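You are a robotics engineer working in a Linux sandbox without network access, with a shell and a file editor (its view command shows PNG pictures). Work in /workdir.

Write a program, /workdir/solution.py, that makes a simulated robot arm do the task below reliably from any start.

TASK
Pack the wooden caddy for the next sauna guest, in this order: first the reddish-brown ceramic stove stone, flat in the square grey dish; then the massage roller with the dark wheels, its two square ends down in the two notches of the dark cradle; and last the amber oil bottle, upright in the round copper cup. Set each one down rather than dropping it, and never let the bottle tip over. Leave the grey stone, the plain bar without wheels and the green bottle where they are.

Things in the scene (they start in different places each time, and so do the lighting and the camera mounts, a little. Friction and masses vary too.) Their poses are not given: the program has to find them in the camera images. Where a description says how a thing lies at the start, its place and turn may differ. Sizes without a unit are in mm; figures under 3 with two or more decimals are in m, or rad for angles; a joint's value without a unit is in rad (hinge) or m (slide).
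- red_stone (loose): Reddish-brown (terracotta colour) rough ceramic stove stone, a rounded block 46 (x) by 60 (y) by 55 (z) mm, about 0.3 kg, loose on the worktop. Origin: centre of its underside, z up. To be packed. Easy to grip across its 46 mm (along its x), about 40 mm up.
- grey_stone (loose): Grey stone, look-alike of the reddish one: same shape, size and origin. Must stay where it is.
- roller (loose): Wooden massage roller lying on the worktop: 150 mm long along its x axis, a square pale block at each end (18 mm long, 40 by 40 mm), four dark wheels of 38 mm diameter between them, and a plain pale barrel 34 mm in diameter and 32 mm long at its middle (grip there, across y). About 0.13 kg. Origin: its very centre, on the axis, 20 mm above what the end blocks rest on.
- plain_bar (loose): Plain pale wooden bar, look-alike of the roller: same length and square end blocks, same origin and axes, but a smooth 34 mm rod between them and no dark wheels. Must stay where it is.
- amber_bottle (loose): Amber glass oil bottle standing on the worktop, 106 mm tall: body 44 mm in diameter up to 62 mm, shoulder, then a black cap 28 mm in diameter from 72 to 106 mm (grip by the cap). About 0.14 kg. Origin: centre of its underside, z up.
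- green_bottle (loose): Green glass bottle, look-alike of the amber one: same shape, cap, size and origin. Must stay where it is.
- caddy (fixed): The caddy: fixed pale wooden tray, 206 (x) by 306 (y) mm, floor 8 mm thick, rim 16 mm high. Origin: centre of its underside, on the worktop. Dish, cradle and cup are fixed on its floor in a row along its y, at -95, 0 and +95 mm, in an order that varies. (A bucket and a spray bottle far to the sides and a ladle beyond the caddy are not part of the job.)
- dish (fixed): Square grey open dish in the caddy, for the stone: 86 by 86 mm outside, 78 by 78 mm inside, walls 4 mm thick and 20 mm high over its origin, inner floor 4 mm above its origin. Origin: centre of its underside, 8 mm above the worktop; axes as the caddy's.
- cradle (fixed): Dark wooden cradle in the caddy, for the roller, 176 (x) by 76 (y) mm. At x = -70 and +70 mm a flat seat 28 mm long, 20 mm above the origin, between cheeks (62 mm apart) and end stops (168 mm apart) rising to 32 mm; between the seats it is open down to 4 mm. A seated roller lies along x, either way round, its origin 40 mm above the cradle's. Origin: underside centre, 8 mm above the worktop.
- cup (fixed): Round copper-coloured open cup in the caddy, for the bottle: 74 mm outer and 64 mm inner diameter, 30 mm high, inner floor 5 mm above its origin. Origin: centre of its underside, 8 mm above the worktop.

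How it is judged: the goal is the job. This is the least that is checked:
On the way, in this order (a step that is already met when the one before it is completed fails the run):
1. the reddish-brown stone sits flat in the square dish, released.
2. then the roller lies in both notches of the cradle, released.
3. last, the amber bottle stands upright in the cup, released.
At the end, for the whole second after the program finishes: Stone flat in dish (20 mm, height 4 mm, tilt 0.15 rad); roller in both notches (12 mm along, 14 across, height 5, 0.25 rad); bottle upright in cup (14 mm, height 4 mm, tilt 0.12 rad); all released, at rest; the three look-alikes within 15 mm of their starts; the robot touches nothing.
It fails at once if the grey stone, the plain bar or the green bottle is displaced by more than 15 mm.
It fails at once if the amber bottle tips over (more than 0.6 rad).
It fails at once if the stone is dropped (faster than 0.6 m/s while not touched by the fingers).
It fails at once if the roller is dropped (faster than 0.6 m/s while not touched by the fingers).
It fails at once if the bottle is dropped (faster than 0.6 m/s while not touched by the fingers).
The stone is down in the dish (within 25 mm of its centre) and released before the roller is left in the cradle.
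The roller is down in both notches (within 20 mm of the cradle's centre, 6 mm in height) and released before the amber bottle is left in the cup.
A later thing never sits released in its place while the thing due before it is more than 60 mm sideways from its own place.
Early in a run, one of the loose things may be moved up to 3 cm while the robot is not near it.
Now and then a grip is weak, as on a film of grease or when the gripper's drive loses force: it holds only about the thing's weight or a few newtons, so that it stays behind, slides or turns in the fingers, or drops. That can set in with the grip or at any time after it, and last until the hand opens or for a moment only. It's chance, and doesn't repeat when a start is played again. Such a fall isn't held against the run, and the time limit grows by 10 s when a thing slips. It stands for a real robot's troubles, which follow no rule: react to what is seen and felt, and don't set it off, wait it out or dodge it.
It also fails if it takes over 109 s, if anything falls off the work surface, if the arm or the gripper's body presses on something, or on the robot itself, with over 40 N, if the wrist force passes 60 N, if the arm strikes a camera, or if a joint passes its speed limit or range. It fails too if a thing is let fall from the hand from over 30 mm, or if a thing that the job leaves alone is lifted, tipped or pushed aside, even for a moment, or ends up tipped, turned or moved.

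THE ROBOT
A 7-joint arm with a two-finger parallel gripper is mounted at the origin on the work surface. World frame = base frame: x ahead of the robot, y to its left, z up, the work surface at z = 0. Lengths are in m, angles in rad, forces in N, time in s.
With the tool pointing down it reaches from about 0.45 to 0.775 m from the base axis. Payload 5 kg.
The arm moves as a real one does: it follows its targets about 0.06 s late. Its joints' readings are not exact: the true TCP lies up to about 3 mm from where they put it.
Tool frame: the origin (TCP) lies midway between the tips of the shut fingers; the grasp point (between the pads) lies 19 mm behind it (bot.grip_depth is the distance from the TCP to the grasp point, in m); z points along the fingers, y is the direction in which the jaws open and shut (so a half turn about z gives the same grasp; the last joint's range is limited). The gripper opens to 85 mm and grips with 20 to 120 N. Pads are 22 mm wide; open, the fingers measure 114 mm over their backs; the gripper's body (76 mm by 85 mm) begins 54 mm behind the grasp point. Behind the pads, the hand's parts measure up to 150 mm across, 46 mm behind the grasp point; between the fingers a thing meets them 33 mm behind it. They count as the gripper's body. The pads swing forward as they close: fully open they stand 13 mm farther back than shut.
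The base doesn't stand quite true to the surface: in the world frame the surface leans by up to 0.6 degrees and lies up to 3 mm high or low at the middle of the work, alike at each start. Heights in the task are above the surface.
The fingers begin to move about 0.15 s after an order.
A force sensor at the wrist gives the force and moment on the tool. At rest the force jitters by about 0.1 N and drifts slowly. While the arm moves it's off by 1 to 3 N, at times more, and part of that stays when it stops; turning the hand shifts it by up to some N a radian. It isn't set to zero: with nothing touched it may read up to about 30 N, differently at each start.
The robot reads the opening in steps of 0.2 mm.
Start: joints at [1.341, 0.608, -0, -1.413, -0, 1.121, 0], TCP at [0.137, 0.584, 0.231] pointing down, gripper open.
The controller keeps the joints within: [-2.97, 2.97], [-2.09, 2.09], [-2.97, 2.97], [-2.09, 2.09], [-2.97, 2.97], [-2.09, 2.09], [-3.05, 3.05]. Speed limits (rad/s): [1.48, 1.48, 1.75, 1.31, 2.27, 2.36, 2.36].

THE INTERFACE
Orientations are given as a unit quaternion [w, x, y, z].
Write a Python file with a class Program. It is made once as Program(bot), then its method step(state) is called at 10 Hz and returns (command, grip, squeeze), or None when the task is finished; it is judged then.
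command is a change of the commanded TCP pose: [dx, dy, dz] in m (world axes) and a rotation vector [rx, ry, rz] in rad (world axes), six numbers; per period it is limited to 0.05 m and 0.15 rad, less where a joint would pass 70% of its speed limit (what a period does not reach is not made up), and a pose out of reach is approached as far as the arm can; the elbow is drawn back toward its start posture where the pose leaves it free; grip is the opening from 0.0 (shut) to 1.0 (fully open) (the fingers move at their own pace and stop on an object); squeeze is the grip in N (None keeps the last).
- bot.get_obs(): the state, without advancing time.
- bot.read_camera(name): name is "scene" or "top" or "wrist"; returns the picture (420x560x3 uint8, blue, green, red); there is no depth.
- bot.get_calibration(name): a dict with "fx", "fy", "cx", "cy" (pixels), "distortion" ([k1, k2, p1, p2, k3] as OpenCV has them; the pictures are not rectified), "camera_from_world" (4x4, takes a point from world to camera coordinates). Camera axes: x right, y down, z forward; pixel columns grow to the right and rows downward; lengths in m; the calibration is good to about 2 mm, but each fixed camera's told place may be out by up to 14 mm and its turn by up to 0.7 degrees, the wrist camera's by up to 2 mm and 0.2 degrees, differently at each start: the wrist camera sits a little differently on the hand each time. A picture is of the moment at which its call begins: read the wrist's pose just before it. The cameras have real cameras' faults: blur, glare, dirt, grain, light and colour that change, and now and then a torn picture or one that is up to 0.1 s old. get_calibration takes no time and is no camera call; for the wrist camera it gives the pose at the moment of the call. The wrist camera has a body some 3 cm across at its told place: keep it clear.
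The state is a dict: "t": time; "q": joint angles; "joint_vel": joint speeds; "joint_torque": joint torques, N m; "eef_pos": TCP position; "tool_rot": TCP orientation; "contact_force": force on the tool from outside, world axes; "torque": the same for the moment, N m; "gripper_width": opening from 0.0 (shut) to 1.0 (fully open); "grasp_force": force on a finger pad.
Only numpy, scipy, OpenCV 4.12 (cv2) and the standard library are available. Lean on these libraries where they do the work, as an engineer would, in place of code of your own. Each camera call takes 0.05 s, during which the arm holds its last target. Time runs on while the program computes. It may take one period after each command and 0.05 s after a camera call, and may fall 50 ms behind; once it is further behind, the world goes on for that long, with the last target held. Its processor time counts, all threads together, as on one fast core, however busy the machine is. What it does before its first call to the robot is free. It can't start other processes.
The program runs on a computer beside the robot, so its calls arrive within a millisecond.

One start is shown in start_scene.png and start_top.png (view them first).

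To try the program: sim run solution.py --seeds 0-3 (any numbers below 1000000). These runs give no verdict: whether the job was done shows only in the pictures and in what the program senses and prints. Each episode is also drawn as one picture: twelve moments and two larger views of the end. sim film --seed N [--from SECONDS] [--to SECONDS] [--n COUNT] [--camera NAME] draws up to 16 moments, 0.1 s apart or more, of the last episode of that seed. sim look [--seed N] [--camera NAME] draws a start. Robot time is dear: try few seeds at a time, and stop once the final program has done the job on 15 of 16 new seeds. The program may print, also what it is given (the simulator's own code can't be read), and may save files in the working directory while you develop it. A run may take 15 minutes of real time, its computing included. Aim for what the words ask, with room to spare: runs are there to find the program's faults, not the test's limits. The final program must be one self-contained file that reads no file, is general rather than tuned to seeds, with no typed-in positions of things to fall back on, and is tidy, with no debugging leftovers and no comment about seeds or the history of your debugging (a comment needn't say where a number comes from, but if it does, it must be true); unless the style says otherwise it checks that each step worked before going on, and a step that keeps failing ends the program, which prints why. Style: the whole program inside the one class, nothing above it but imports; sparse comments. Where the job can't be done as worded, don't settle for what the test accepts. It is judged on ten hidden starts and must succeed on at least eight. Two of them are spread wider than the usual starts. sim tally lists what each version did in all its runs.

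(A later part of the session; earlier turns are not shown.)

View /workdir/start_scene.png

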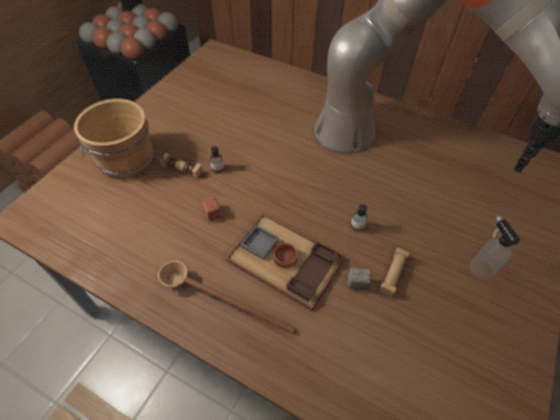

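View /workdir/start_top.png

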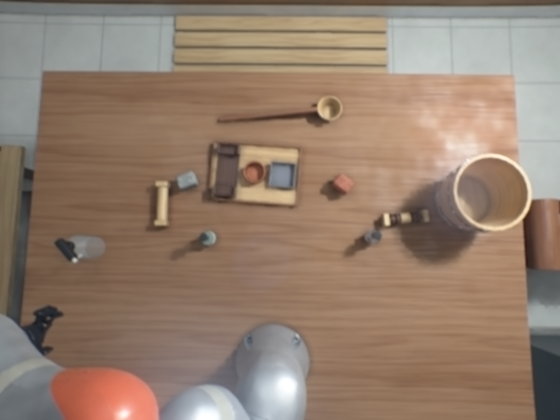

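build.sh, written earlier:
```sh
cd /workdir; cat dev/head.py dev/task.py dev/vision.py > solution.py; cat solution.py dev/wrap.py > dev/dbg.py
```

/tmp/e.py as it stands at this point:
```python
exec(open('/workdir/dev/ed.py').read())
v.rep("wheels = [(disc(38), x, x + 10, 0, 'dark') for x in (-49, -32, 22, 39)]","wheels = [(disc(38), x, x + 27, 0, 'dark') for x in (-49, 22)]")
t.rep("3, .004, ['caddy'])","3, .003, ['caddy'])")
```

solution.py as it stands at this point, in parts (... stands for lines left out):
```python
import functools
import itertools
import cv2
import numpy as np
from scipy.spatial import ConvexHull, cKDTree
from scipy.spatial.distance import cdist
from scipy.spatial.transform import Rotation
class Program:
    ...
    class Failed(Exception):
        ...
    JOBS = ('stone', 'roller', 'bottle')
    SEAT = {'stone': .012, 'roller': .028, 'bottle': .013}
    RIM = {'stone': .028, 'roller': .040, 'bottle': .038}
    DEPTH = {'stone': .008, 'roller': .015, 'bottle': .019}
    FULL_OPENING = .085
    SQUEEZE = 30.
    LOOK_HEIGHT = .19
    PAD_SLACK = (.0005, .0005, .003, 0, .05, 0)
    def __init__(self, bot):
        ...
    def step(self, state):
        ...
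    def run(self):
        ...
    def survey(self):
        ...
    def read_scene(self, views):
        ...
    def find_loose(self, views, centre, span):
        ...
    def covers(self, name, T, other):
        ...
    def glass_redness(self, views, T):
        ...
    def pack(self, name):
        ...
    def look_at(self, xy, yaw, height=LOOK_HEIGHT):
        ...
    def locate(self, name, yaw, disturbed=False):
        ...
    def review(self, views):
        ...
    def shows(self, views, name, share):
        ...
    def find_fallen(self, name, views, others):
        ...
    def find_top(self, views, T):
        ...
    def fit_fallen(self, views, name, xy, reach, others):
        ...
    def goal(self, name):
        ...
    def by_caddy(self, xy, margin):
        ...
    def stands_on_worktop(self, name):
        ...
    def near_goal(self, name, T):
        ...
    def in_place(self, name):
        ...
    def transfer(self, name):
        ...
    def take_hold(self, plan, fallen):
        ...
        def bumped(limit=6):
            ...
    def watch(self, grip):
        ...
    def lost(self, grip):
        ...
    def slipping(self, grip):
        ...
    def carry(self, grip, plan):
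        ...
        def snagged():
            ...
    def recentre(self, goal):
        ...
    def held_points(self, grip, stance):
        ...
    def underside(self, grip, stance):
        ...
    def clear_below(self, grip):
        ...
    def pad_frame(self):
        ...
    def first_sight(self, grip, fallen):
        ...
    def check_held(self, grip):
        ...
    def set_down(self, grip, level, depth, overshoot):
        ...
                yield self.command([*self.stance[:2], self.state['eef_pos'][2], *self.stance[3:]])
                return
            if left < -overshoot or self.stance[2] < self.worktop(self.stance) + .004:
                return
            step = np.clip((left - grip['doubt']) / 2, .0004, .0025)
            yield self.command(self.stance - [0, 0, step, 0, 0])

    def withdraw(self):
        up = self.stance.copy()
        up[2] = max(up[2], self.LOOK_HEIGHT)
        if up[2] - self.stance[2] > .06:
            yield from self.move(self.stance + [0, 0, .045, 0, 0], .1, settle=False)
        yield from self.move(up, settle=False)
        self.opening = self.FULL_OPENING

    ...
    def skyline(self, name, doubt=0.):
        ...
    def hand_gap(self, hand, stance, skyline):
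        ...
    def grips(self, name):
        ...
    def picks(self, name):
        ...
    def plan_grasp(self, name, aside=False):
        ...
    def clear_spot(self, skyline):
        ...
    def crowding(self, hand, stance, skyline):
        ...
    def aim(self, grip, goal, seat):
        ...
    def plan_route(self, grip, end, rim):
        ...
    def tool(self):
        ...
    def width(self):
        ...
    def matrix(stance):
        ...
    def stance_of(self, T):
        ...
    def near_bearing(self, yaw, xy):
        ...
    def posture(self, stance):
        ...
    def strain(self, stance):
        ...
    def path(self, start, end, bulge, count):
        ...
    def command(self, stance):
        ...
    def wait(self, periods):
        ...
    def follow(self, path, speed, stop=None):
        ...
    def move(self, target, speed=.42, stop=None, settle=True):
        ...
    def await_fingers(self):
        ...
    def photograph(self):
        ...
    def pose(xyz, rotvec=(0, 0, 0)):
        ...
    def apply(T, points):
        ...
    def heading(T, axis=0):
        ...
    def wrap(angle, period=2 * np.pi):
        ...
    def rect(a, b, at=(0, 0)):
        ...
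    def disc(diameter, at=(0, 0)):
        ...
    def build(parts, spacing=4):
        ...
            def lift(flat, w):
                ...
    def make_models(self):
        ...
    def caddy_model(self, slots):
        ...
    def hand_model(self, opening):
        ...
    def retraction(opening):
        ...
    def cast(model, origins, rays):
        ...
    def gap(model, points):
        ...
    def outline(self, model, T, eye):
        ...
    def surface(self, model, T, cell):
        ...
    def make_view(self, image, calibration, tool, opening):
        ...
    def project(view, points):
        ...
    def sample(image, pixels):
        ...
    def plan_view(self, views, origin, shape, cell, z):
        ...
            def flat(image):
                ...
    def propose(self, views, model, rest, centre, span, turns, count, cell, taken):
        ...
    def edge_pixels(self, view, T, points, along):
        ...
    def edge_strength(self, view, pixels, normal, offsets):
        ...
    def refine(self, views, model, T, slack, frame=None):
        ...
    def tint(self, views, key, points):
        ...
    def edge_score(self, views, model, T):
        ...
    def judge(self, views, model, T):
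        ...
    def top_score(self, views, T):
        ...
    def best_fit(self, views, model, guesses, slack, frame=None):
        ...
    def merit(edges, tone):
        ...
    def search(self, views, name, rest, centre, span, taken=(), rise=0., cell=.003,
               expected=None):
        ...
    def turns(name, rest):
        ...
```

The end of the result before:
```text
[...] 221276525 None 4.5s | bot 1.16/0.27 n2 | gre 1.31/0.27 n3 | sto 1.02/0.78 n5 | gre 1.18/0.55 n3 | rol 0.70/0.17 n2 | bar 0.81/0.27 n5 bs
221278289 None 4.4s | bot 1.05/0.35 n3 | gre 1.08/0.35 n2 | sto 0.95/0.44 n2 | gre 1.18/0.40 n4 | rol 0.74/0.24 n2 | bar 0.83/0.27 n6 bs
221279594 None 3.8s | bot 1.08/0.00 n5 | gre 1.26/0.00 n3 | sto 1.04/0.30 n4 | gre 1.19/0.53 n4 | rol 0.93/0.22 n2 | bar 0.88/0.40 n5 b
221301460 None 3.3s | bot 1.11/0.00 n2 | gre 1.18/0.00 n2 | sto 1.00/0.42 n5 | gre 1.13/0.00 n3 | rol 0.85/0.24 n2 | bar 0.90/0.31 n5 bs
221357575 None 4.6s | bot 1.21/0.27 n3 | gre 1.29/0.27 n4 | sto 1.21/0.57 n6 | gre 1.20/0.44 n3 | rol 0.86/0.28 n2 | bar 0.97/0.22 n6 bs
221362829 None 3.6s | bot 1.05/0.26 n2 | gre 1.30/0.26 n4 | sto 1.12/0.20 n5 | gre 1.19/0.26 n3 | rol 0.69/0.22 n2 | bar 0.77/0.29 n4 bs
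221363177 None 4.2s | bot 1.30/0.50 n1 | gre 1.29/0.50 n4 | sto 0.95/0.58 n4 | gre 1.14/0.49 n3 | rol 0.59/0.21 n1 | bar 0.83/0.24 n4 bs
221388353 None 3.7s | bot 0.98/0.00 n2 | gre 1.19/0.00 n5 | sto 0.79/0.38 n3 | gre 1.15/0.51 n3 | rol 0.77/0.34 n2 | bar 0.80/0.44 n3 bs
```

```bash
cd /workdir; cat >> /tmp/b.py <<'E'
E
sed -e 's/^print.*$//' /tmp/b.py > /tmp/c.py; cat >> /tmp/c.py <<'E'
for f in('220395483','221276525','221363177'):
    p=P(off.B());p.log=[];D=ld.load(f);V=[p.make_view(*d['args']) for d in D['V'][:6]];p.read_scene(V)
    print({k:(T[:2,3]*1e3).round().tolist() for k,T in p.things.items()})
    print([((x[0][:2,3]*1e3).round().tolist(),round(float(x[1]),2),round(float(x[2]),2),k) for m,k,x in p.log if m=='stone' and x[1]>.3])
E
python3 /tmp/c.py; sed -n 1,520p solution.py
```

```text
{'caddy': [557.0, 93.0], 'bottle': [533.0, 314.0], 'grey stone': [393.0, 211.0], 'green bottle': [560.0, -275.0], 'stone': [500.0, -140.0], 'roller': [438.0, -315.0], 'bar': [514.0, 397.0], 'bucket': [507.0, -695.0], 'spray head': [444.0, 631.0]}
[([562.0, -149.0], 0.43, 0.03, 2), ([555.0, -91.0], 0.4, 0.06, 2), ([510.0, -92.0], 0.58, 0.78, 2), ([508.0, -89.0], 0.34, 0.17, 6), ([510.0, -143.0], 0.53, 0.79, 2), ([511.0, -144.0], 0.46, 0.71, 6), ([517.0, -134.0], 0.41, 0.76, 2), ([511.0, -136.0], 0.33, 0.72, 6), ([512.0, -159.0], 0.48, 0.68, 2), ([511.0, -162.0], 0.37, 0.61, 6), ([500.0, -140.0], 0.81, 0.92, 2), ([500.0, -142.0], 0.56, 0.73, 6), ([496.0, -164.0], 0.39, 0.92, 2), ([497.0, -160.0], 0.34, 0.65, 6), ([502.0, -126.0], 0.66, 0.67, 2), ([504.0, -125.0], 0.36, 0.58, 6)]
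{'caddy': [522.0, -22.0], 'bottle': [397.0, 255.0], 'grey stone': [382.0, -302.0], 'green bottle': [669.0, -202.0], 'stone': [569.0, 213.0], 'bar': [482.0, 393.0], 'roller': [537.0, -333.0], 'bucket': [534.0, -690.0], 'spray head': [394.0, 585.0]}
[([575.0, 214.0], 0.67, 0.58, 2), ([572.0, 216.0], 0.71, 0.82, 6), ([568.0, 226.0], 0.45, 0.61, 2), ([566.0, 227.0], 0.46, 0.67, 6), ([572.0, 227.0], 0.39, 0.58, 2), ([571.0, 219.0], 0.67, 0.77, 6), ([572.0, 217.0], 0.73, 0.95, 2), ([571.0, 216.0], 0.7, 0.82, 6), ([585.0, 215.0], 0.46, 0.74, 2), ([584.0, 214.0], 0.37, 0.62, 6), ([571.0, 175.0], 0.34, 0.47, 2), ([570.0, 175.0], 0.38, 0.44, 6), ([569.0, 213.0], 0.76, 0.99, 2), ([572.0, 216.0], 0.71, 0.81, 6), ([557.0, 162.0], 0.39, 1.0, 2), ([556.0, 167.0], 0.31, 0.37, 6), ([562.0, 169.0], 0.58, 0.99, 2), ([566.0, 172.0], 0.39, 0.41, 6)]
{'caddy': [552.0, 44.0], 'bottle': [313.0, -309.0], 'green bottle': [598.0, 265.0], 'grey stone': [658.0, -287.0], 'stone': [521.0, 285.0], 'bar': [484.0, -424.0], 'roller': [485.0, 394.0], 'bucket': [495.0, -684.0], 'spray head': [350.0, 571.0]}
[([522.0, 284.0], 0.7, 0.51, 2), ([521.0, 285.0], 0.74, 0.68, 6), ([518.0, 300.0], 0.49, 0.36, 2), ([520.0, 296.0], 0.58, 0.55, 6), ([524.0, 261.0], 0.37, 0.21, 2), ([520.0, 287.0], 0.76, 0.85, 2), ([520.0, 286.0], 0.74, 0.67, 6), ([522.0, 274.0], 0.53, 0.83, 2), ([520.0, 285.0], 0.73, 0.69, 6), ([527.0, 240.0], 0.34, 0.55, 2), ([528.0, 241.0], 0.3, 0.22, 6), ([516.0, 220.0], 0.42, 0.95, 2), ([517.0, 232.0], 0.43, 0.99, 2)]
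import functools
import itertools

import cv2
import numpy as np
from scipy.spatial import ConvexHull, cKDTree
from scipy.spatial.distance import cdist
from scipy.spatial.transform import Rotation


class Program:
    """Packs the stone, the roller and the amber bottle into the caddy.

    Things are found by fitting their known shapes to the wrist camera's pictures.
    A stance is a tool pose written as (x, y, z, yaw, pitch about the jaws' axis).
    """

    class Failed(Exception):
        pass

    JOBS = ('stone', 'roller', 'bottle')
    SEAT = {'stone': .012, 'roller': .028, 'bottle': .013}
    RIM = {'stone': .028, 'roller': .040, 'bottle': .038}
    DEPTH = {'stone': .008, 'roller': .015, 'bottle': .019}
    FULL_OPENING = .085
    SQUEEZE = 30.
    LOOK_HEIGHT = .19
    PAD_SLACK = (.0005, .0005, .003, 0, .05, 0)

    def __init__(self, bot):
        cv2.setNumThreads(1)
        self.make_models()
        self.bot = bot
        self.state = bot.get_obs()
        self.stance = self.stance_of(self.tool())
        self.opening = self.FULL_OPENING
        self.things, self.confirmed, self.spurned = {}, set(), []
        self.script = self.run()

    def step(self, state):
        self.state = state
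        try:
            return next(self.script, None)
        except self.Failed as reason:
            print(f'Stopped at {state["t"]:.1f} s: {reason}')
            return None

    # ---------------------------------------------------------------- the job

    def run(self):
        yield from self.survey()
        for name in self.JOBS:
            yield from self.pack(name)
        for name in self.JOBS:
            if not self.in_place(name):
                raise self.Failed(f'the {name} is no longer in its place')
        print('Stone, roller and amber bottle are packed.')

    def survey(self):
        yield from self.move(self.stance + [0, 0, .07, 0, 0], settle=False)
        sweeps = ([(.56, .9, .25), (.54, .7, 0), (.54, .25, 0),
                   (.54, -.25, 0), (.54, -.7, 0), (.56, -.85, .25)],
                  [(.5, -.9, 0), (.62, -.5, 0), (.5, 0, 0), (.62, .5, 0), (.5, .9, 0)],
                  [(.62, .7, 0), (.5, .4, 0), (.62, 0, 0), (.5, -.4, 0), (.62, -.7, 0)])
        views = []
        for sweep in sweeps:
            views = views[:1] + views[-1:]
            for radius, bearing, pitch in sweep:
                yield from self.move([radius * np.cos(bearing), radius * np.sin(bearing), .34,
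                                      bearing, pitch])
                views.append(self.photograph())
            missing = self.read_scene(views)
            if not missing:
                return
        raise self.Failed(f'could not find the {missing}')

    def read_scene(self, views):
        """Find everything; returns the name of what could not be found, if anything."""
        self.things = {}
        centre, span = (.52, 0), (.3, .6)
        tray, _, _ = self.search(views, 'tray', np.eye(4), centre, span, rise=.004, cell=.006)
        orders = list(itertools.permutations((-95, 0, 95)))
        models = [self.caddy_model(order) for order in orders]
        k = np.argmax([sum(self.judge(views, model, tray)) for model in models])
        self.models['caddy'], self.slots = models[k], dict(zip(self.JOBS, orders[k]))
        caddy, edges, tone = self.best_fit(views, models[k], [tray], [.01, .01, .005, 0, 0, .1])
        if edges < .3 or tone < .2:
            return 'caddy'
        self.things['caddy'] = caddy
        sources = self.find_loose(views, centre, span)
        for name in self.rest_height:
            if name not in self.things:
                return name
        pair = [self.things['bottle'], self.things['green bottle']]
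        redness = [self.glass_redness(sources[name], self.things[name])
                   for name in ('bottle', 'green bottle')]
        if abs(redness[0] - redness[1]) < .06:
            return 'amber bottle'
        self.things['green bottle'], self.things['bottle'] = [pair[k] for k in np.argsort(redness)]

        feet = np.array([T[:3, 3] - [0, 0, self.rest_height.get(name, 0)]
                         for name, T in self.things.items()])
        A = np.c_[np.ones(len(feet)), feet[:, :2] - centre]
        plane = np.linalg.solve(A.T @ A + np.diag([0, .05, .05]), A.T @ feet[:, 2])
        self.worktop = lambda p: plane[0] + plane[1:] @ (np.asarray(p[:2]) - centre)
        for name in ('bucket', 'spray head'):
            fits = [self.search(views, name, np.eye(4), (.5, side * .68), (.3, .17),
                                set(self.things) & {'bucket'}, cell=.005) for side in (-1, 1)]
            T, edges, tone = max(fits, key=lambda fit: self.merit(*fit[1:]))
            if edges > .45 and (name == 'bucket' or tone > .5):
                self.things[name] = T
        return None

    def find_loose(self, views, centre, span):
        """Give each loose thing its best match; returns the views each was found in.
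        Views are searched in pairs, since a thing may be moved between two pictures."""
        matches, slack = [], [.01, .01, .004, 0, 0, .2]
        for name in ('bottle', 'stone', 'grey stone', 'roller', 'bar'):
            model, rest = self.models[name], self.pose((0, 0, self.rest_height[name]))
            for k in range(0, len(views), 2):
                pair = views[k:k + 2]
                for guess in self.propose(pair, model, rest, centre, span, self.turns(name, rest),
                                          3, .003, ['caddy']):
                    fit, source = self.best_fit(pair, model, [guess], slack), pair
                    if fit[1] < .3 or fit[2] < .25:
                        continue
                    merit = .85 * self.merit(*fit[1:])
                    overall = self.best_fit(views, model, [fit[0]], slack)
                    if self.merit(*overall[1:]) > merit:
                        fit, source, merit = overall, views, self.merit(*overall[1:])
                    matches.append((merit, name, fit[0], source))
        sources = {}
        for merit, name, T, source in sorted(matches, key=lambda match: -match[0]):
            if name == 'bottle' and name in self.things:
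                name = 'green bottle'
            if name in self.things or merit < (.6 if 'bottle' in name else .36):
                continue
            if not any(self.covers(name, T, U) or self.covers(other, U, T)
                       for other, U in self.things.items()):
                self.things[name], sources[name] = T, source
        return sources

    def covers(self, name, T, other):
        """Whether a thing at T would leave no room for one at the pose `other`."""
        centre = self.apply(np.linalg.inv(T), np.r_[other[:2, 3], T[2, 3]][None])
        return self.gap(self.models[name], centre)[0] < .018

    def glass_redness(self, views, T):
        """Red against green where the label shows through the glass."""
        values = []
        for view in views:
            ring = np.c_[self.disc(.03), np.full(24, .008)]
            rays = self.apply(np.linalg.inv(T), view['eye']) - ring
            clear = np.isinf(self.cast(self.models['bottle'], ring, rays)[:, 1])
            if clear.any():
                values.extend(self.tint([view], 'red-green', self.apply(T, ring[clear])))
        return np.median(values)

    def pack(self, name):
        yield from self.locate(name, self.plan_grasp(name)['pick'][3])
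        self.spurned = []
        for _ in range(6):
            trouble = yield from self.transfer(name)
            if trouble:
                print(f'{self.state["t"]:.1f} s: the {name} {trouble}')
            yield from self.withdraw()
            yield from self.locate(name, self.stance[3], disturbed=bool(trouble))
            if not trouble and not self.in_place(name):
                yield from self.locate(name, self.stance[3], disturbed=True)
            if self.in_place(name):
                return
        raise self.Failed(f'the {name} would not go into its place')

    # ---------------------------------------------------------------- looking

    def look_at(self, xy, yaw, height=LOOK_HEIGHT):
        """Photograph xy from above, the hand drawn back a little so that it hides less."""
        xy = xy - .03 * np.array([np.cos(yaw), np.sin(yaw)])
        if 'spray head' in self.things:
            away = xy - self.things['spray head'][:2, 3]
            xy = xy + away * max(0, .17 / np.linalg.norm(away) - 1)
        radius = np.linalg.norm(xy)
        xy = xy * np.clip(radius, .46, .75 if height < .22 else .7) / radius
        turn = np.clip(self.wrap(yaw - np.arctan2(xy[1], xy[0])), -2.7, 2.7)
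        yield from self.move([*xy, height, np.arctan2(xy[1], xy[0]) + turn, 0])
        return self.photograph()

    def locate(self, name, yaw, disturbed=False):
        """Look closely at a thing and at what stands near it."""
        xy = self.things[name][:2, 3]
        others = [other for other in self.things if other not in (name, 'caddy')]
        seat = self.SEAT[name] if self.near_goal(name, self.things[name]) else 0
        rest = self.pose((0, 0, self.worktop(xy) + seat + self.rest_height[name]))
        views = [(yield from self.look_at(xy, yaw))]
        T, edges, tone = self.search(views, name, rest, xy, (.045, .045), others,
                                     expected=self.things[name])
        if name == 'stone' and self.top_score(views, T) < .35:
            turned = T @ self.pose((0, 0, 0), (0, 0, np.pi / 2))
            T, edges, tone = self.best_fit(views, self.models[name], [turned],
                                           [.005, .005, 0, 0, 0, .1])
            disturbed = disturbed or self.top_score(views, T) < .35
        if disturbed or edges < .4 or tone < .15:
            T = yield from self.find_fallen(name, views, others)
        self.things[name], self.confirmed = T, {name}
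        self.review(views)
        if not self.in_place(name):
            for other in sorted(set(self.rest_height) - self.confirmed):
                if np.linalg.norm(self.things[other][:2, 3] - T[:2, 3]) < .16:
                    self.review([(yield from self.look_at(self.things[other][:2, 3], yaw))])

    def review(self, views):
        """Bring up to date the other things that show in these pictures."""
        for name in sorted(set(self.rest_height) - self.confirmed):
            old = self.things[name]
            if not self.shows(views, name, .6):
                continue
            T, edges, tone = self.best_fit(views, self.models[name], [old],
                                           [.003, .003, 0, 0, 0, .05 * ('bottle' not in name)])
            if edges < .5:
                T, edges, tone = self.search(views, name, self.pose((0, 0, old[2, 3])), old[:2, 3],
                                             (.04, .04), set(self.rest_height) - {name})
            if edges > .45 and tone > .15:
                self.things[name] = T
                self.confirmed.add(name)
        caddy = self.things['caddy']
        if self.shows(views, 'caddy', .7) and np.hypot(*(caddy[:2, 3] - self.stance[:2])) < .15:
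            T, edges, _ = self.best_fit(views, self.models['caddy'], [caddy],
                                        [.004, .004, 0, 0, 0, .02])
            if edges > .45:
                self.things['caddy'] = T

    def shows(self, views, name, share):
        points = self.apply(self.things[name], self.models[name]['edges'][::4, :3])
        return max(self.sample(view['free'], self.project(view, points)).mean()
                   for view in views) > share

    def find_fallen(self, name, views, others):
        """Find a thing that may lean or lie, from several viewpoints and ever farther around."""
        last, yaw = self.things[name][:2, 3], self.stance[3]
        aside = np.array([np.cos(yaw + 2.3), np.sin(yaw + 2.3)])
        for shifts, height, reach in (((.11,), .2, .07), ((-.06,), .26, .15), ((-.2, .2), .33, .3)):
            for shift in shifts:
                views.append((yield from self.look_at(last + shift * aside, yaw, height)))
            T, edges, tone = self.fit_fallen(views, name, last, reach, others)
            if edges > .4 and tone > .15:
                break
        else:
            raise self.Failed(f'lost sight of the {name}')
        if np.linalg.norm(T[:2, 3] - last) > .05:
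            views[:] = [(yield from self.look_at(T[:2, 3] + .11 * aside, yaw))]
            views.append((yield from self.look_at(T[:2, 3], yaw)))
            T = self.fit_fallen(views, name, T[:2, 3], .02, others)[0]
        return (yield from self.find_top(views, T)) if name == 'stone' else T

    def find_top(self, views, T):
        """Tell which face of the stone is its top, looking at its sides if need be."""
        if self.top_score(views, T) > .4:
            return T
        model, slack, half = self.models['stone'], [.004, .004, .004, .1, .1, .1], np.pi / 2
        faces = ((0, 0, 0), (np.pi, 0, 0), (half, 0, 0), (-half, 0, 0), (0, half, 0), (0, -half, 0))
        fits = [self.best_fit(views, model, [T @ self.pose((0, 0, 0), face)
                                             @ self.pose((0, 0, 0), (0, 0, spin))
                                             for spin in (0, half)], slack) for face in faces]
        for U, _, _ in sorted(fits, key=lambda fit: -fit[1]):
            if max(self.top_score(views, fit[0]) for fit in fits) > .4:
                break
            if abs(U[2, 2]) < .6:
                yaw = self.heading(U, 2)
                spot = U[:2, 3] + .145 * np.array([np.cos(yaw), np.sin(yaw)])
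                views.append((yield from self.look_at(spot, yaw, .17)))
                fits = [self.best_fit(views, model, [fit[0]], slack) for fit in fits]
        T = max(fits, key=lambda fit: self.top_score(views, fit[0]) + .3 * fit[1])[0]
        if T[2, 2] < -.6:
            # Upside down, it takes two quarter turns; for the first a side stands in as the top.
            T = T @ self.pose((0, 0, 0), (half, 0, 0))
        return T

    def fit_fallen(self, views, name, xy, reach, others):
        model, floor, half = self.models[name], self.worktop(xy), np.pi / 2
        rests = [self.pose((0, 0, self.rest_height[name]))]
        if name == 'stone':
            rests += [self.pose((0, 0, .03), (half, 0, 0)), self.pose((0, 0, .023), (0, half, 0))]
        if name == 'bottle':
            rests += [self.pose((0, 0, .022), (0, half, 0))]
        by_caddy = self.by_caddy(xy, reach)
        tilts = [(0, 0, 0)] + by_caddy * [(.4, 0, 0), (-.4, 0, 0), (0, .4, 0), (0, -.4, 0)]
        slack, fits = [.01, .01, .01, .2, .2, .2], []
        for rest in rests:
            guesses = []
            for level in (0, .015, .03) if by_caddy else (0,):
                guesses += self.propose(views, model, self.pose((0, 0, floor + level)) @ rest, xy,
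                                        (reach, reach), self.turns(name, rest), 2, .003, others)
            guesses.sort(key=lambda T: -self.merit(*self.judge(views, model, T)))
            guesses = [self.pose(T[:3, 3], tilt) @ self.pose(-T[:3, 3]) @ T
                       for T in guesses[:3] for tilt in tilts]
            T = self.best_fit(views, model, guesses, slack)[0]
            fits.append(self.best_fit(views, model, [self.refine(views, model, T, slack)], slack))
        T, edges, tone = max(fits, key=lambda fit: self.merit(*fit[1:]) * (1 + .06 * fit[0][2, 2]))

        # A thing that is nearly level, and fits nearly as well so, is taken to be level.
        if name == 'roller':
            T = self.pose(T[:3, 3], (0, 0, self.heading(T))) @ self.pose(
                (0, 0, 0), (0, -np.arcsin(T[2, 0]), 0))
        level = self.pose(T[:3, 3], (0, 0, self.heading(T)))
        for seat in (0, self.SEAT[name]):
            level[2, 3] = self.worktop(T[:2, 3]) + seat + self.rest_height[name]
            if abs(T[2, 2]) > .97 and abs(level[2, 3] - T[2, 3]) < .006:
                fit = self.best_fit(views, model, [level],
                                    [.005, .005, 0, 0, 0, .1 * (name != 'bottle')])
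                if fit[1] > .9 * edges:
                    return fit
        return T, edges, tone

    def goal(self, name):
        T = self.things['caddy'] @ self.pose((0, self.slots[name] / 1000, 0))
        T[2, 3] = self.worktop(T[:2, 3]) + self.SEAT[name] + self.rest_height[name]
        return T

    def by_caddy(self, xy, margin):
        local = self.apply(np.linalg.inv(self.things['caddy']), np.r_[xy, 0])
        return all(abs(local[:2]) < np.array([.103, .153]) + margin)

    def stands_on_worktop(self, name):
        T = self.things[name]
        return T[2, 2] > .999 and T[2, 3] < self.worktop(T[:2, 3]) + self.rest_height[name] + .003

    def near_goal(self, name, T):
        return np.linalg.norm(T[:2, 3] - self.goal(name)[:2, 3]) < .025

    def in_place(self, name):
        T = np.linalg.inv(self.goal(name)) @ self.things[name]
        if T[2, 2] < .995 or abs(T[2, 3]) > .005:
            return False
        if name == 'stone':
            return abs(self.apply(T, self.models[name]['corners'][0])[:, :2]).max() < .041
        if name == 'roller':
            ends = self.apply(T, np.array([[-.075, 0, 0], [.075, 0, 0]]))
            return abs(T[0, 3]) < .01 and abs(ends[:, 1]).max() < .012
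        return np.hypot(*T[:2, 3]) < .011

    # ---------------------------------------------------------------- handling

    def transfer(self, name):
        """Pick a thing up and set it in its place; returns what went wrong, if anything."""
        plan, aside = self.plan_grasp(name), None
        if plan['cost'] > 22 and self.things[name][2, 2] < .6:
            plan, aside = self.plan_grasp(name, aside=True), 'was moved aside to be stood up'
        if plan['gap'] < -.003 or plan['strain'] > 25:
            raise self.Failed(f'no way to take hold of the {name} where it lies')
        fallen = not self.stands_on_worktop(name)
        trouble = yield from self.take_hold(plan, fallen)
        width = self.width()
        if trouble:
            self.spurned.append(plan['pick'])
        elif self.state['grasp_force'] < .6 * self.SQUEEZE:
            trouble = 'was gripped weakly'
        else:
            held = np.linalg.inv(self.tool()) @ plan['thing']
            held[1, 3] = 0
            grip = dict(name=name, width=width, held=held, doubt=.012 if fallen else .0035)
            self.first_sight(grip, fallen)
            trouble = yield from self.carry(grip, plan)
            self.things[name] = self.tool() @ grip['held']
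        if not self.opening:
            self.opening = min(max(width, plan['width']) + .016, self.FULL_OPENING)
        yield from self.await_fingers()
        return trouble or aside

    def take_hold(self, plan, fallen):
        pick = plan['pick']
        self.opening = plan['opening']
        if abs(pick[3] - self.stance[3]) > .6:
            yield from self.move([*self.stance[:3], pick[3], 0], settle=False)
        yield from self.move([*pick[:2], max(.15, pick[2] + .06), *pick[3:]])
        yield from self.await_fingers()
        base = self.state['contact_force']

        def bumped(limit=6):
            return np.linalg.norm(self.state['contact_force'] - base) > limit
        if ((yield from self.move(pick + [0, 0, .055, 0, 0], .2, bumped, settle=False))
                or (yield from self.move(pick, .03 if fallen else .05, bumped))):
            yield from self.move(self.stance + [0, 0, .015, 0, 0], settle=False)
            return 'could not be reached'
        # A fallen thing may be wedged: close on it by steps, giving way to the side.
        while fallen and self.opening > self.width() - .008 and self.opening > .01:
            self.opening -= .003
            jaws = self.tool()[:3, 1]
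            push = (self.state['contact_force'] - base) @ jaws
            shift = np.clip(push / 12000, -.002, .002) * jaws * (abs(push) > 3)
            yield self.command(self.stance + np.r_[shift, 0, 0])
            if bumped(30):
                self.opening = plan['opening']
                return 'is wedged'
        self.opening = 0
        yield from self.await_fingers()
        if not -.006 < self.width() - plan['width'] < plan['tolerance']:
            return 'was not gripped as planned'
        return None

    def watch(self, grip):
        """A test for any change in the grip, or a knock, from now on."""
        pinch, force = self.state['grasp_force'], self.state['contact_force']
        return lambda: (abs(self.state['grasp_force'] - pinch) > 2.5 or self.lost(grip)
                        or np.linalg.norm(self.state['contact_force'] - force) > 16)

    def lost(self, grip):
        return self.width() < grip['width'] - .007

    def slipping(self, grip):
        """Whether the grip has gone weak or the thing has moved in it."""
        return self.check_held(grip) or self.state['grasp_force'] < .6 * self.SQUEEZE

    def carry(self, grip, plan):
        goal, (seat, rim), name = plan['goal'], plan['levels'], grip['name']
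        support, force = self.underside(grip, self.stance), self.state['contact_force']

        def snagged():
            return self.state['contact_force'][2] - force[2] < -22
        yield from self.move(self.stance + [0, 0, .01, 0, 0], .05, lambda: (
            snagged() or self.lost(grip) or self.state['grasp_force'] < .6 * self.SQUEEZE))
        if snagged():
            self.spurned.append(plan['pick'])
            return 'is snagged'
        if self.lost(grip):
            return 'stayed behind'
        yield from self.wait(1)
        if self.slipping(grip):
            yield from self.set_down(grip, support, 0, .001)
            return 'slipped and was put back'
        for _ in range(6):
            route = self.plan_route(grip, self.aim(grip, goal, seat), rim)
            alarm = yield from self.follow(route, .25, self.watch(grip))
            yield from self.wait(2)
            if self.lost(grip):
                return 'fell from the hand'
            slipping = self.slipping(grip)
            if slipping and self.clear_below(grip):
                yield from self.set_down(grip, self.worktop(self.stance), 0, .001)
                return 'slipped and was put down'
            if alarm or abs(self.aim(grip, goal, seat) - self.stance)[[0, 1, 4]].max() > .003:
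                continue
            yield from self.set_down(grip, seat, rim - seat, .006)
            if self.lost(grip):
                return 'fell from the hand'
            if self.underside(grip, self.stance) > seat + .005:
                self.check_held(grip)
            if self.underside(grip, self.stance) < seat + grip['doubt'] + .004:
                return None
            grip['doubt'] = max(grip['doubt'], .007)
            yield from self.move(self.stance + [0, 0, .03, 0, 0], .1)
            self.first_sight(grip, True)
            goal = self.recentre(goal)
        raise self.Failed(f'the {name} could not be set down in its place')

    def recentre(self, goal):
        """The goal again, from a fresh look at the caddy past the held thing."""
        old = self.things['caddy']
        guesses = [self.pose((x, y, 0)) @ old for x in (0, -.008, .008) for y in (0, -.008, .008)]
        self.things['caddy'] = self.best_fit([self.photograph()], self.models['caddy'], guesses,
                                             [.005, .005, 0, 0, 0, .02])[0]
        return self.things['caddy'] @ np.linalg.inv(old) @ goal

    def held_points(self, grip, stance):
        points = self.models[grip['name']]['edges'][:, :3]
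        return self.apply(self.matrix(stance) @ grip['held'], points)

    def underside(self, grip, stance):
        return self.held_points(grip, stance)[:, 2].min()

    def clear_below(self, grip):
        tree = cKDTree(self.held_points(grip, self.stance)[:, :2])
        return tree.query(self.skyline(grip['name'])[:, :2])[0].min() > .015

    def pad_frame(self):
        """A level frame between the pads. A held thing can only slide down it and turn about y."""
        tool = self.tool()
        return self.pose(tool[:3, 3] - self.bot.grip_depth * tool[:3, 2], (0, 0, self.stance[3]))

    def first_sight(self, grip, fallen):
        """Note how the thing looks in the fingers, to compare with later."""
        views, model, frame = [self.photograph()], self.models[grip['name']], self.pad_frame()
        T = self.tool() @ grip['held']
        if fallen and grip['name'] == 'stone':
            shifts = (-.012, -.006, 0, .006, .012)
            guesses = [frame @ self.pose((x, 0, z), (0, turn, 0)) @ np.linalg.inv(frame) @ T
                       for x in shifts for z in shifts for turn in np.arange(-3, 4) * .17]
            guesses.sort(key=lambda guess: -self.edge_score(views, model, guess))
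            T = self.best_fit(views, model, [T] + guesses[:8], [.004, .001, .004, 0, .08, 0], frame)[0]
            grip['held'] = np.linalg.inv(self.tool()) @ T
            grip['held'][1, 3] = 0
        T = self.refine(views, model, T, [.002, .002, .001, 0, .02, 0], frame)
        T, *marks = self.best_fit(views, model, [T], self.PAD_SLACK, frame)
        grip.update(seen=np.linalg.inv(self.tool()) @ T, edges=marks[0])

    def check_held(self, grip):
        """Whether the thing has slid or turned in the fingers since it was last seen."""
        views, model, frame = [self.photograph()], self.models[grip['name']], self.pad_frame()
        before = self.tool() @ grip['seen']
        fit = self.best_fit(views, model, [before], self.PAD_SLACK, frame)
        if fit[1] < grip['edges'] - .05:
            local = np.linalg.inv(frame) @ before
            guesses = [frame @ self.pose((0, 0, -slide), (0, turn, 0)) @ local
                       for slide in np.arange(0, .03, .0035) for turn in np.arange(-7, 8) * .1]
            guesses.sort(key=lambda T: -self.edge_score(views, model, T))
            other = self.best_fit(views, model, guesses[:5], self.PAD_SLACK, frame)
            if other[1] > fit[1] + .06 and other[2] > fit[2] - .15:
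                fit = other
        change = fit[0] @ np.linalg.inv(before)
        if (np.linalg.norm(self.apply(change, frame[:3, 3]) - frame[:3, 3]) < .004
                and Rotation.from_matrix(change[:3, :3]).magnitude() < .08):
            return False
        change = np.linalg.inv(self.tool()) @ change @ self.tool()
        grip.update(seen=change @ grip['seen'], held=change @ grip['held'],
                    doubt=max(grip['doubt'], .007))
        return True

    def set_down(self, grip, level, depth, overshoot):
        """Lower until the thing is felt to stand. The arm is stiff, so the last steps are tiny."""
        left = self.underside(grip, self.stance) - level
        clear = depth + grip['doubt'] + .007
```

```bash
cd /workdir; cat > /tmp/e.py <<'E'
exec(open('/workdir/dev/ed.py').read())
t.rep("merit < (.6 if 'bottle' in name else .36)","merit < (.42 if name in ('roller', 'bar') else .56)")
t.rep("U[:2, 3] + .145 *","U[:2, 3] + .16 *");t.rep("self.look_at(spot, yaw, .17)","self.look_at(spot, yaw)")
t.between("        # A thing that is nearly level","    def goal(","""        if name == 'roller':
            T = self.pose(T[:3, 3], (0, 0, self.heading(T))) @ self.pose(
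                (0, 0, 0), (0, -np.arcsin(T[2, 0]), 0))
        return self.levelled(views, name, T, edges) or (T, edges, tone)

    def levelled(self, views, name, T, edges):
        \"\"\"The fit of a thing standing level on the worktop or in its place, if that is likely.\"\"\"
        level, free = self.pose(T[:3, 3], (0, 0, self.heading(T))), not self.by_caddy(T[:2, 3], .04)
        seat = self.SEAT[name] if self.near_goal(name, T) else 0
        level[2, 3] = self.worktop(T[:2, 3]) + seat + self.rest_height[name]
        if T[2, 2] < .97 or abs(level[2, 3] - T[2, 3]) > (.012 if free else .006):
            return None
        slack = [.005, .005, 0, 0, 0, .1 * (name != 'bottle')]
        fit = self.best_fit(views, self.models[name], [level], slack)
        return fit if fit[1] > (.75 if free else .9) * edges else None

""")
t.between("    def watch(","    def carry(","""    def watch(self, grip):
        \"\"\"A test for any change in a firm grip, a loss or a knock, from now on.\"\"\"
        pinch, force, firm = self.state['grasp_force'], self.state['contact_force'], self.firm()
        return lambda: ((firm and abs(self.state['grasp_force'] - pinch) > 2.5) or self.lost(grip)
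                        or np.linalg.norm(self.state['contact_force'] - force) > 16)

    def firm(self):
        return self.state['grasp_force'] > .6 * self.SQUEEZE

    def lost(self, grip):
        closing = self.width() < grip['width'] - .007 and self.state['grasp_force'] < 3
        return closing or self.width() < .018

    def slipping(self, grip):
        \"\"\"Whether the thing has moved in the grip or the grip has gone weak.\"\"\"
        return self.check_held(grip) or not self.firm()

""")
t.rep("elif self.state['grasp_force'] < .6 * self.SQUEEZE:","elif not self.firm():")
t.rep("""        yield from self.move(self.stance + [0, 0, .01, 0, 0], .05, lambda: (
            snagged() or self.lost(grip) or self.state['grasp_force'] < .6 * self.SQUEEZE))
""","""        yield from self.move(self.stance + [0, 0, .01, 0, 0], .05,
                             lambda: snagged() or self.lost(grip) or not self.firm())
""")
t.rep("support, 0, .001)","support)");t.rep("self.worktop(self.stance), 0, .001)","self.worktop(self.stance))");t.rep("seat, rim - seat, .006)","seat, rim - seat)")
t.rep("        for _ in range(6):\n            route","        for _ in range(8):\n            route")
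t.between("    def set_down(","    def withdraw(","""    def set_down(self, grip, level, depth=0.):
        \"\"\"Lower until the thing is felt to stand; the arm is stiff, so the last steps are tiny.
        A weak grip feels nothing, so it stops just past the level.\"\"\"
        left = self.underside(grip, self.stance) - level
        clear = depth + grip['doubt'] + .007
        if left > clear + .005:
            yield from self.move(self.stance - [0, 0, left - clear, 0, 0], .1)
        base, changed = self.state['contact_force'][2], self.watch(grip)
        while not self.lost(grip):
            if self.state['contact_force'][2] - base > 3:
                yield self.command([*self.stance[:2], self.state['eef_pos'][2], *self.stance[3:]])
                return
            if changed():
                yield from self.wait(1)
                self.check_held(grip)
                changed = self.watch(grip)
                continue
            left = self.underside(grip, self.stance) - level
            if (left < (-.02 if self.firm() else -.003)
                    or self.stance[2] < self.worktop(self.stance) + .004):
                return
            step = np.clip((left - grip['doubt']) / 2, .0004, .0013)
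            yield self.command(self.stance - [0, 0, step, 0, 0])

""")
t.rep("""            T = self.best_fit(views, model, [T] + guesses[:8], [.004, .001, .004, 0, .08, 0], frame)[0]
""","""            slack = [.004, .001, .004, 0, .08, 0]
            T = self.best_fit(views, model, [T] + guesses[:8], slack, frame)[0]
""")
t.rep("""        T, *marks = self.best_fit(views, model, [T], self.PAD_SLACK, frame)
        grip.update(seen=np.linalg.inv(self.tool()) @ T, edges=marks[0])""","""        T, edges, _ = self.best_fit(views, model, [T], self.PAD_SLACK, frame)
        grip.update(seen=np.linalg.inv(self.tool()) @ T, edges=edges)""")
t.rep("        for sweep in sweeps:\n            views = views[:1] + views[-1:]\n","        for sweep in sweeps:\n            views = views[:1] + views[5:6]  # the two outward views, of the tall things\n")
h.rep("self.things, self.confirmed, self.spurned = {}, set(), []\n","self.things, self.confirmed, self.spurned = {}, set(), []\n        self.slots = self.worktop = None\n")
h.rep("    SEAT = {","    # Heights of each place's floor and rim above the worktop; how far each grip reaches\n    # past the point it is aimed at.\n    SEAT = {")
t.rep("views = views[:1] + views[5:6]  # the two outward views, of the tall things","views = views[:2]")
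t.rep("""            views = views[:2]
            for radius""","""            for radius""")
t.rep("missing = self.read_scene(views)\n","missing = self.read_scene(views[-6:])\n")
t.between("        sweeps = (","        views = []","""        sweeps = ([(.56, .9, .25), (.54, .7, 0), (.54, .25, 0),
                   (.54, -.25, 0), (.54, -.7, 0), (.56, -.85, .25)],
                  [(.62, -.85, .1), (.5, -.6, 0), (.62, -.15, 0),
                   (.5, .15, 0), (.62, .55, 0), (.52, .9, .1)],
                  [(.62, .85, .1), (.5, .6, 0), (.62, .15, 0),
                   (.5, -.15, 0), (.62, -.55, 0), (.52, -.9, .15)])
""")
t.rep("        views = []\n        for sweep in sweeps:\n","        for sweep in sweeps:\n            views = []\n");t.rep("read_scene(views[-6:])","read_scene(views)")
E
python3 /tmp/e.py; sh dev/build.sh; awk 'length>100{print FNR": "length}' solution.py; sed -n '/def withdraw/,/shapes$/p' solution.py
```

```text
645: 102
657: 101
785: 101
1211: 101
    def withdraw(self):
        up = self.stance.copy()
        up[2] = max(up[2], self.LOOK_HEIGHT)
        if up[2] - self.stance[2] > .06:
            yield from self.move(self.stance + [0, 0, .045, 0, 0], .1, settle=False)
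        yield from self.move(up, settle=False)
        self.opening = self.FULL_OPENING

    # ---------------------------------------------------------------- planning

    def skyline(self, name, doubt=0.):
        """Points on the upper faces of everything but the thing named. Loose things that were
        not seen just now are widened by `doubt`."""
        clouds = []
        for other, T in self.things.items():
            if other == name:
                continue
            model = self.models[other]
            parts = [self.outline(model, T, T[:3, 3] + [0, 0, 50])[0]]
            if other == 'spray head':
                parts += [np.c_[self.disc(.08), np.full(24, .15)],
                          np.c_[self.disc(.12), np.full(24, .21)]]
            elif other != 'bucket':
                parts.append(self.surface(model, T, .01)[0])
            if 'bottle' in other:
                parts.append(np.c_[self.disc(.044), np.full(24, .025)])
            cloud = self.apply(T, np.vstack(parts))
            if doubt and other in self.rest_height and other not in self.confirmed:
                shifts = np.c_[self.disc(2 * doubt), np.zeros(24)][::3]
                cloud = (cloud[::2] + shifts[:, None]).reshape(-1, 3)
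            clouds.append(cloud)
        return np.vstack(clouds)

    def hand_gap(self, hand, stance, skyline):
        """The least room the hand has on its way straight down to a stance."""
        near = skyline[np.hypot(*(skyline[:, :2] - stance[:2]).T) < .15 + .2 * abs(stance[4])]
        swept = (near - np.arange(0, .15, .015)[:, None, None] * [0, 0, 1]).reshape(-1, 3)
        swept = swept[swept[:, 2] > stance[2] - .03]
        if not len(swept):
            return 1.
        return self.gap(hand, self.apply(np.linalg.inv(self.matrix(stance)), swept)).min()

    def grips(self, name):
        """Ways to take hold: (cost, the thing's pose once gripped, point on it, yaw, width)."""
        T, ways = self.things[name], []
        if name == 'bottle' and T[2, 2] > .99:
            return [(0, T, (0, 0, .054), a, .028) for a in np.arange(12) * np.pi / 6]
        if name == 'bottle':
            T = self.pose(T[:3, 3], (0, 0, self.heading(T, 2))) @ self.pose(
                (0, 0, 0), (0, np.arccos(T[2, 2]), 0))
            ways = [(0, 1, (0, 0, .054), .028), (3, 1, (0, 0, .005), .044)]
        elif name == 'roller':
            ways = [(cost, 1, (x, 0, z), width) for cost, at, z, width in
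                    ((0, 0, 0, .034), (4, .0355, 0, .038), (7, .066, .01, .04)) for x in {at, -at}]
        else:
            for x in (0, -.01, .01):
                ways += [(60 * abs(x), 0, (0, x, 0), .046), (60 * abs(x) + 1.5, 1, (x, 0, 0), .06)]
        grips = []
        for cost, axis, point, width in ways:
            jaws = T[:3, axis]
            if abs(jaws[2]) < .6:
                roll = Rotation.align_vectors(jaws * [1, 1, 0], jaws)[0].as_rotvec()
                gripped = self.pose(T[:3, 3], roll) @ self.pose(-T[:3, 3]) @ T
                grips += [(cost + 15 * abs(jaws[2]), gripped, point,
                           self.heading(T, axis) + side * np.pi / 2, width) for side in (-1, 1)]
        return grips

    def picks(self, name):
        """Stances to grip from, cheapest first: (cost, stance, the thing's pose, width)."""
        corners, options = np.vstack(self.models[name]['corners']), []
        for (cost, T, point, yaw, width), pitch in itertools.product(
                self.grips(name), (0, -.25, .25, -.5, .5, -.75, .75)):
            point = self.apply(T, np.array(point))
            yaw = self.near_bearing(yaw, point)
            axis = self.matrix([*point, yaw, pitch])[:3, 2]
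            headroom = point[2] - self.worktop(point) - .006 - .011 * abs(np.sin(pitch))
            depth = min(headroom / np.cos(pitch), self.DEPTH[name])
            if name != 'roller':
                depth = min(depth, .047 + ((self.apply(T, corners) - point) @ axis).min())
            # The camera is best kept away from the tall things at the sides.
            cost += (6 * abs(pitch) + 2 * max(0, np.sin(yaw) * point[1] - .1)
                     + .3 * abs(yaw - self.stance[3]))
            for shallower, extra in ((0, 0), (.008, 3))[:1 + (name == 'stone')]:
                pick = np.array([*(point + (depth - shallower) * axis), yaw, pitch])
                tried = sum(np.linalg.norm((pick - old) * [1, 1, 1, .05, .05]) < .012
                            for old in self.spurned)
                options.append((cost + extra + self.strain(pick) + 4 * tried, pick, T, width))
        return sorted(options, key=lambda option: option[0])

    def plan_grasp(self, name, aside=False):
        """The best pick, with the best way round to set the thing in its place, or aside."""
        skyline, lying = self.skyline(name), self.things[name]
        spot = self.clear_spot(skyline) if aside else self.goal(name)[:3, 3]
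        levels = self.worktop(spot) + np.array([0, 0] if aside else [self.SEAT[name], self.RIM[name]])
        turns = 2 if aside else {'stone': 4, 'roller': 2, 'bottle': 12}[name]
        hand, best = functools.cache(self.hand_model), dict(cost=np.inf, gap=-1, pick=self.stance)
        for cost, pick, T, width in self.picks(name):
            if cost >= best['cost']:
                break
            goal = self.goal(name)
            if aside:
                across = np.arctan2(spot[1], spot[0]) + np.pi / 2 - self.heading(T, 2)
                goal = self.pose(spot, (0, 0, across)) @ self.pose(-T[:3, 3]) @ T
            goals = [self.pose(spot, (0, 0, 2 * np.pi * k / turns)) @ self.pose(-spot) @ goal
                     for k in range(turns)]
            askew = Rotation.from_matrix(T[:3, :3] @ lying[:3, :3].T).magnitude() * (name == 'stone')
            rolled = .016 * (width == .04 and not self.stands_on_worktop(name))
            held = np.linalg.inv(self.matrix(pick)) @ T
            shut_gap = self.hand_gap(hand(width), pick, skyline)
            for spare, extra in ((.024, 0), (.014, 1.5)):
                opening = min(width + spare + .04 * askew + rolled, self.FULL_OPENING)
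                gap = min(self.hand_gap(hand(opening), pick, skyline), shut_gap)
                subtotal = cost + extra + 600 * max(0, .014 - gap) + 2000 * max(0, .004 - gap)
                for goal in goals if subtotal < best['cost'] else ():
                    place = self.stance_of(goal @ np.linalg.inv(held))
                    total = (subtotal + self.strain(place) + .4 * abs(place[3] - pick[3])
                             + 3 * abs(place[4]))
                    if total < best['cost']:
                        total += self.crowding(hand(opening), place, skyline)
                    if total < best['cost']:
                        best = dict(cost=total, pick=pick, thing=T, goal=goal, levels=levels,
                                    width=width, tolerance=.006 + rolled, opening=opening, gap=gap,
                                    strain=self.strain(pick) + self.strain(place))
        return best

    def clear_spot(self, skyline):
        """The roomiest place on the worktop in the middle of the arm's reach."""
        r, a = np.mgrid[.5:.67:.04, -.8:.81:.05].reshape(2, -1)
        spots = np.c_[r * np.cos(a), r * np.sin(a)]
        room = np.minimum(cKDTree(skyline[:, :2]).query(spots)[0], .15) - .3 * abs(r - .58)
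        xy = spots[np.argmax(room - [self.by_caddy(xy, 0) for xy in spots])]
        return np.r_[xy, self.worktop(xy) + .025]

    def crowding(self, hand, stance, skyline):
        """A cost for too little room at a place; the caddy's low parts may come closer."""
        return (300 * max(0, .003 - self.hand_gap(hand, stance, skyline))
                + 600 * max(0, .012 - self.hand_gap(hand, stance, skyline[skyline[:, 2] > .05])))

    def aim(self, grip, goal, seat):
        """The stance that puts the held thing at its goal, as level as the arm can hold it."""
        ideal = self.stance_of(goal @ np.linalg.inv(grip['held']))
        hand, skyline = self.hand_model(grip['width'] + .016), self.skyline(grip['name'])
        options = []
        for pitch in np.linspace(ideal[4], self.stance[4] * (abs(self.stance[4]) < .3), 6):
            stance = np.r_[ideal[:4], pitch]
            stance[:2] += goal[:2, 3] - (self.matrix(stance) @ grip['held'])[:2, 3]
            stance[2] += seat - self.underside(grip, stance)
            cost = max(self.strain(stance), self.strain(stance + [0, 0, .05, 0, 0]))
            options.append((cost + self.crowding(hand, stance, skyline)
                            + 60 * abs(pitch - ideal[4]), tuple(stance)))
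        return np.array(min(options)[1])

    def plan_route(self, grip, end, rim):
        """Stances to just above `end`, as low as is clear, so that a fall does little harm."""
        name = grip['name']
        skyline = self.skyline(name, doubt=.03)
        far = max(skyline[abs(skyline[:, 1]) < .35, 0].max(),
                  self.held_points(grip, self.stance)[:, 0].max())
        hand = np.r_[np.c_[self.rect(.024, grip['width'] + .03), np.zeros(4)],
                     np.c_[self.disc(.14) * [.55, 1], np.full(24, -.055)],
                     np.c_[self.rect(.04, .04, (.073, 0)), np.full(4, -.12)]]
        body = self.apply(grip['held'], self.models[name]['edges'][::5, :3])
        room = .018 + .5 * abs(grip['held'][0, 3]) * (name == 'roller')
        best = (np.inf, None)
        for bulge in (0, .04, -.04, .08, -.08, .12, -.12):
            path = self.path(self.stance, end, bulge, 31)
            run = np.r_[0, np.cumsum(np.hypot(*np.diff(path[:, :2], axis=0).T))]
            if bulge and (run[-1] < .1 + 2 * abs(bulge) or max(map(self.strain, path)) > 8):
                continue
            feet = np.array([self.underside(grip, stance) - stance[2] for stance in path])
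            need = np.array([self.worktop(stance) + .01 for stance in path])
            for k, stance in enumerate(path):
                near = skyline[np.hypot(*(skyline[:, :2] - stance[:2]).T) < .16]
                for points in (body, hand):
                    points = self.apply(self.matrix(stance), points) - [0, 0, stance[2] + feet[k]]
                    distance = cdist(near[:, :2], points[:, :2])
                    rise = np.where(distance < .018, near[:, 2:] - points[:, 2], -1)
                    need[k] = max(need[k], rise.max(initial=-1) + room)
                # The ladle is somewhere beyond everything else.
                if self.apply(self.matrix(stance), body)[:, 0].max() > far + .005:
                    need[k] = max(need[k], .08)
            need[-1] = max(need[-1], rim + room)
            apart = np.maximum(abs(run - run[:, None]) - run[-1] / 30, 0)
            height = (need - .7 * apart).max(1)
            height = np.convolve(np.pad(height, 1, 'edge'), np.ones(3) / 3, 'valid')
            path[:, 2] = height - feet
            cost = run[-1] * (.04 + height.mean()) + .01 * sum(map(self.strain, path)) / len(path)
            if cost < best[0]:
                best = (cost, path)
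        path = best[1]
        path[:, 2] = np.maximum(path[:, 2], self.stance[2] - .7 * np.hypot(
            *(path[:, :2] - self.stance[:2]).T))
        return np.r_[np.linspace(self.stance, path[0], 4)[:-1], path]

    # ---------------------------------------------------------------- the arm

    def tool(self):
        turn = Rotation.from_quat(self.state['tool_rot'], scalar_first=True)
        return self.pose(self.state['eef_pos'], turn.as_rotvec())

    def width(self):
        return self.state['gripper_width'] * self.FULL_OPENING

    @staticmethod
    def matrix(stance):
        x, y, z, yaw, pitch = stance
        c, s, cp, sp = np.cos(yaw), np.sin(yaw), np.cos(pitch), np.sin(pitch)
        return np.array([[c * cp, s, c * sp, x], [s * cp, -c, s * sp, y],
                         [sp, 0, -cp, z], [0, 0, 0, 1]])

    def stance_of(self, T):
        yaw = self.near_bearing(self.heading(T, 1) + np.pi / 2, T[:2, 3])
        return np.array([*T[:3, 3], yaw, np.arctan2(T[2, 0], -T[2, 2])])

    def near_bearing(self, yaw, xy):
        """The same yaw, written within half a turn of the arm's bearing."""
        bearing = np.arctan2(xy[1], xy[0])
        return bearing + self.wrap(yaw - bearing)

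    def posture(self, stance):
        """Rough angles of the base, shoulder, elbow, wrist and last joint."""
        axis = self.matrix(stance)[:3, 2]
        wrist = stance[:3] - .3 * axis - [0, 0, .36]
        bearing, reach = np.arctan2(wrist[1], wrist[0]), np.linalg.norm(wrist)
        elbow = np.arccos(np.clip((reach ** 2 - .42 ** 2 - .4 ** 2) / (2 * .42 * .4), -1, 1))
        shoulder = np.arccos(wrist[2] / reach) - .49 * elbow
        lean = shoulder + elbow
        forearm = [np.sin(lean) * np.cos(bearing), np.sin(lean) * np.sin(bearing), np.cos(lean)]
        return np.array([bearing, shoulder, elbow, np.arccos(axis @ forearm), stance[3] - bearing])

    def strain(self, stance):
        """A cost that rises toward the ends of the arm's ranges."""
        _, _, elbow, wrist, spin = self.posture(stance)
        over = [elbow - 1.98, .55 - elbow, .3 - wrist, wrist - 1.9, abs(spin) + abs(stance[4]) - 2.6,
                abs(stance[4]) - 1]
        return .2 * abs(spin) + 200 * np.maximum(over, 0).sum()

    def path(self, start, end, bulge, count):
        """Stances from start to end on an arc about the base, swung outward by `bulge`."""
        u = np.linspace(0, 1, count)
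        polar = [[np.hypot(*s[:2]), np.arctan2(s[1], s[0]), *s[2:]] for s in (start, end)]
        r, a, *rest = np.linspace(*polar, count).T
        r = r + bulge * np.sin(np.pi * u)
        return np.c_[r * np.cos(a), r * np.sin(a), np.transpose(rest)]

    def command(self, stance):
        old, new = self.matrix(self.stance), self.matrix(stance)
        self.stance = np.array(stance, float)
        turn = Rotation.from_matrix(new[:3, :3] @ old[:3, :3].T).as_rotvec()
        return np.r_[new[:3, 3] - old[:3, 3], turn], self.opening / self.FULL_OPENING, self.SQUEEZE

    def wait(self, periods):
        for _ in range(periods):
            yield self.command(self.stance)

    def follow(self, path, speed, stop=None):
        """Run along a path within the joints' speeds; returns True if `stop` cut it short."""
        joints = abs(np.diff([self.posture(stance) for stance in path], axis=0))
        steps = np.diff(path, axis=0)
        spans = np.c_[joints / [.9, .85, .75, 1.2, 1.35], abs(steps[:, 3:]) / [1.3, .6],
                      np.linalg.norm(steps[:, :3], axis=1) / speed].max(1)
        clock = np.r_[0, np.cumsum(spans + 1e-6)]
        ramp = 1 + int(min(3, np.sqrt(25 * clock[-1]), 20 * speed))
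        pace = np.convolve(np.ones(int(clock[-1] * 10) + 1), np.ones(ramp))
        for t in np.cumsum(pace) / pace.sum() * clock[-1]:
            yield self.command([np.interp(t, clock, column) for column in path.T])
            if stop and stop():
                return True
        return False

    def move(self, target, speed=.42, stop=None, settle=True):
        """Go to a stance; returns True if `stop` cut the move short."""
        target = np.array(target, float)
        for _ in range(3):
            stopped = yield from self.follow(self.path(self.stance, target, 0, 21), speed, stop)
            if stopped or not settle:
                return stopped
            yield from self.wait(2)
            error = self.stance_of(self.tool()) - target
            error[3] = self.wrap(error[3])
            if np.linalg.norm(error * [1, 1, 1, .1, .1]) < .002:
                return False
            self.stance = target + error
        raise self.Failed('the arm cannot reach its target')

    def await_fingers(self):
        """Wait until the fingers are at their opening or have stopped on something."""
        last = self.width()
        for period in range(25):
            if abs(self.width() - self.opening) < .002:
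                return
            yield self.command(self.stance)
            if period > 2 and abs(self.width() - last) < .0003:
                return
            last = self.width()

    def photograph(self):
        """The median of three wrist pictures, which rejects a torn one and calms the grain."""
        calibration = self.bot.get_calibration('wrist')
        a, b, c = [self.bot.read_camera('wrist') for _ in range(3)]
        image = np.maximum(np.minimum(a, b), np.minimum(np.maximum(a, b), c))
        return self.make_view(image, calibration, self.tool(), self.width())

    # ---------------------------------------------------------------- shapes
```

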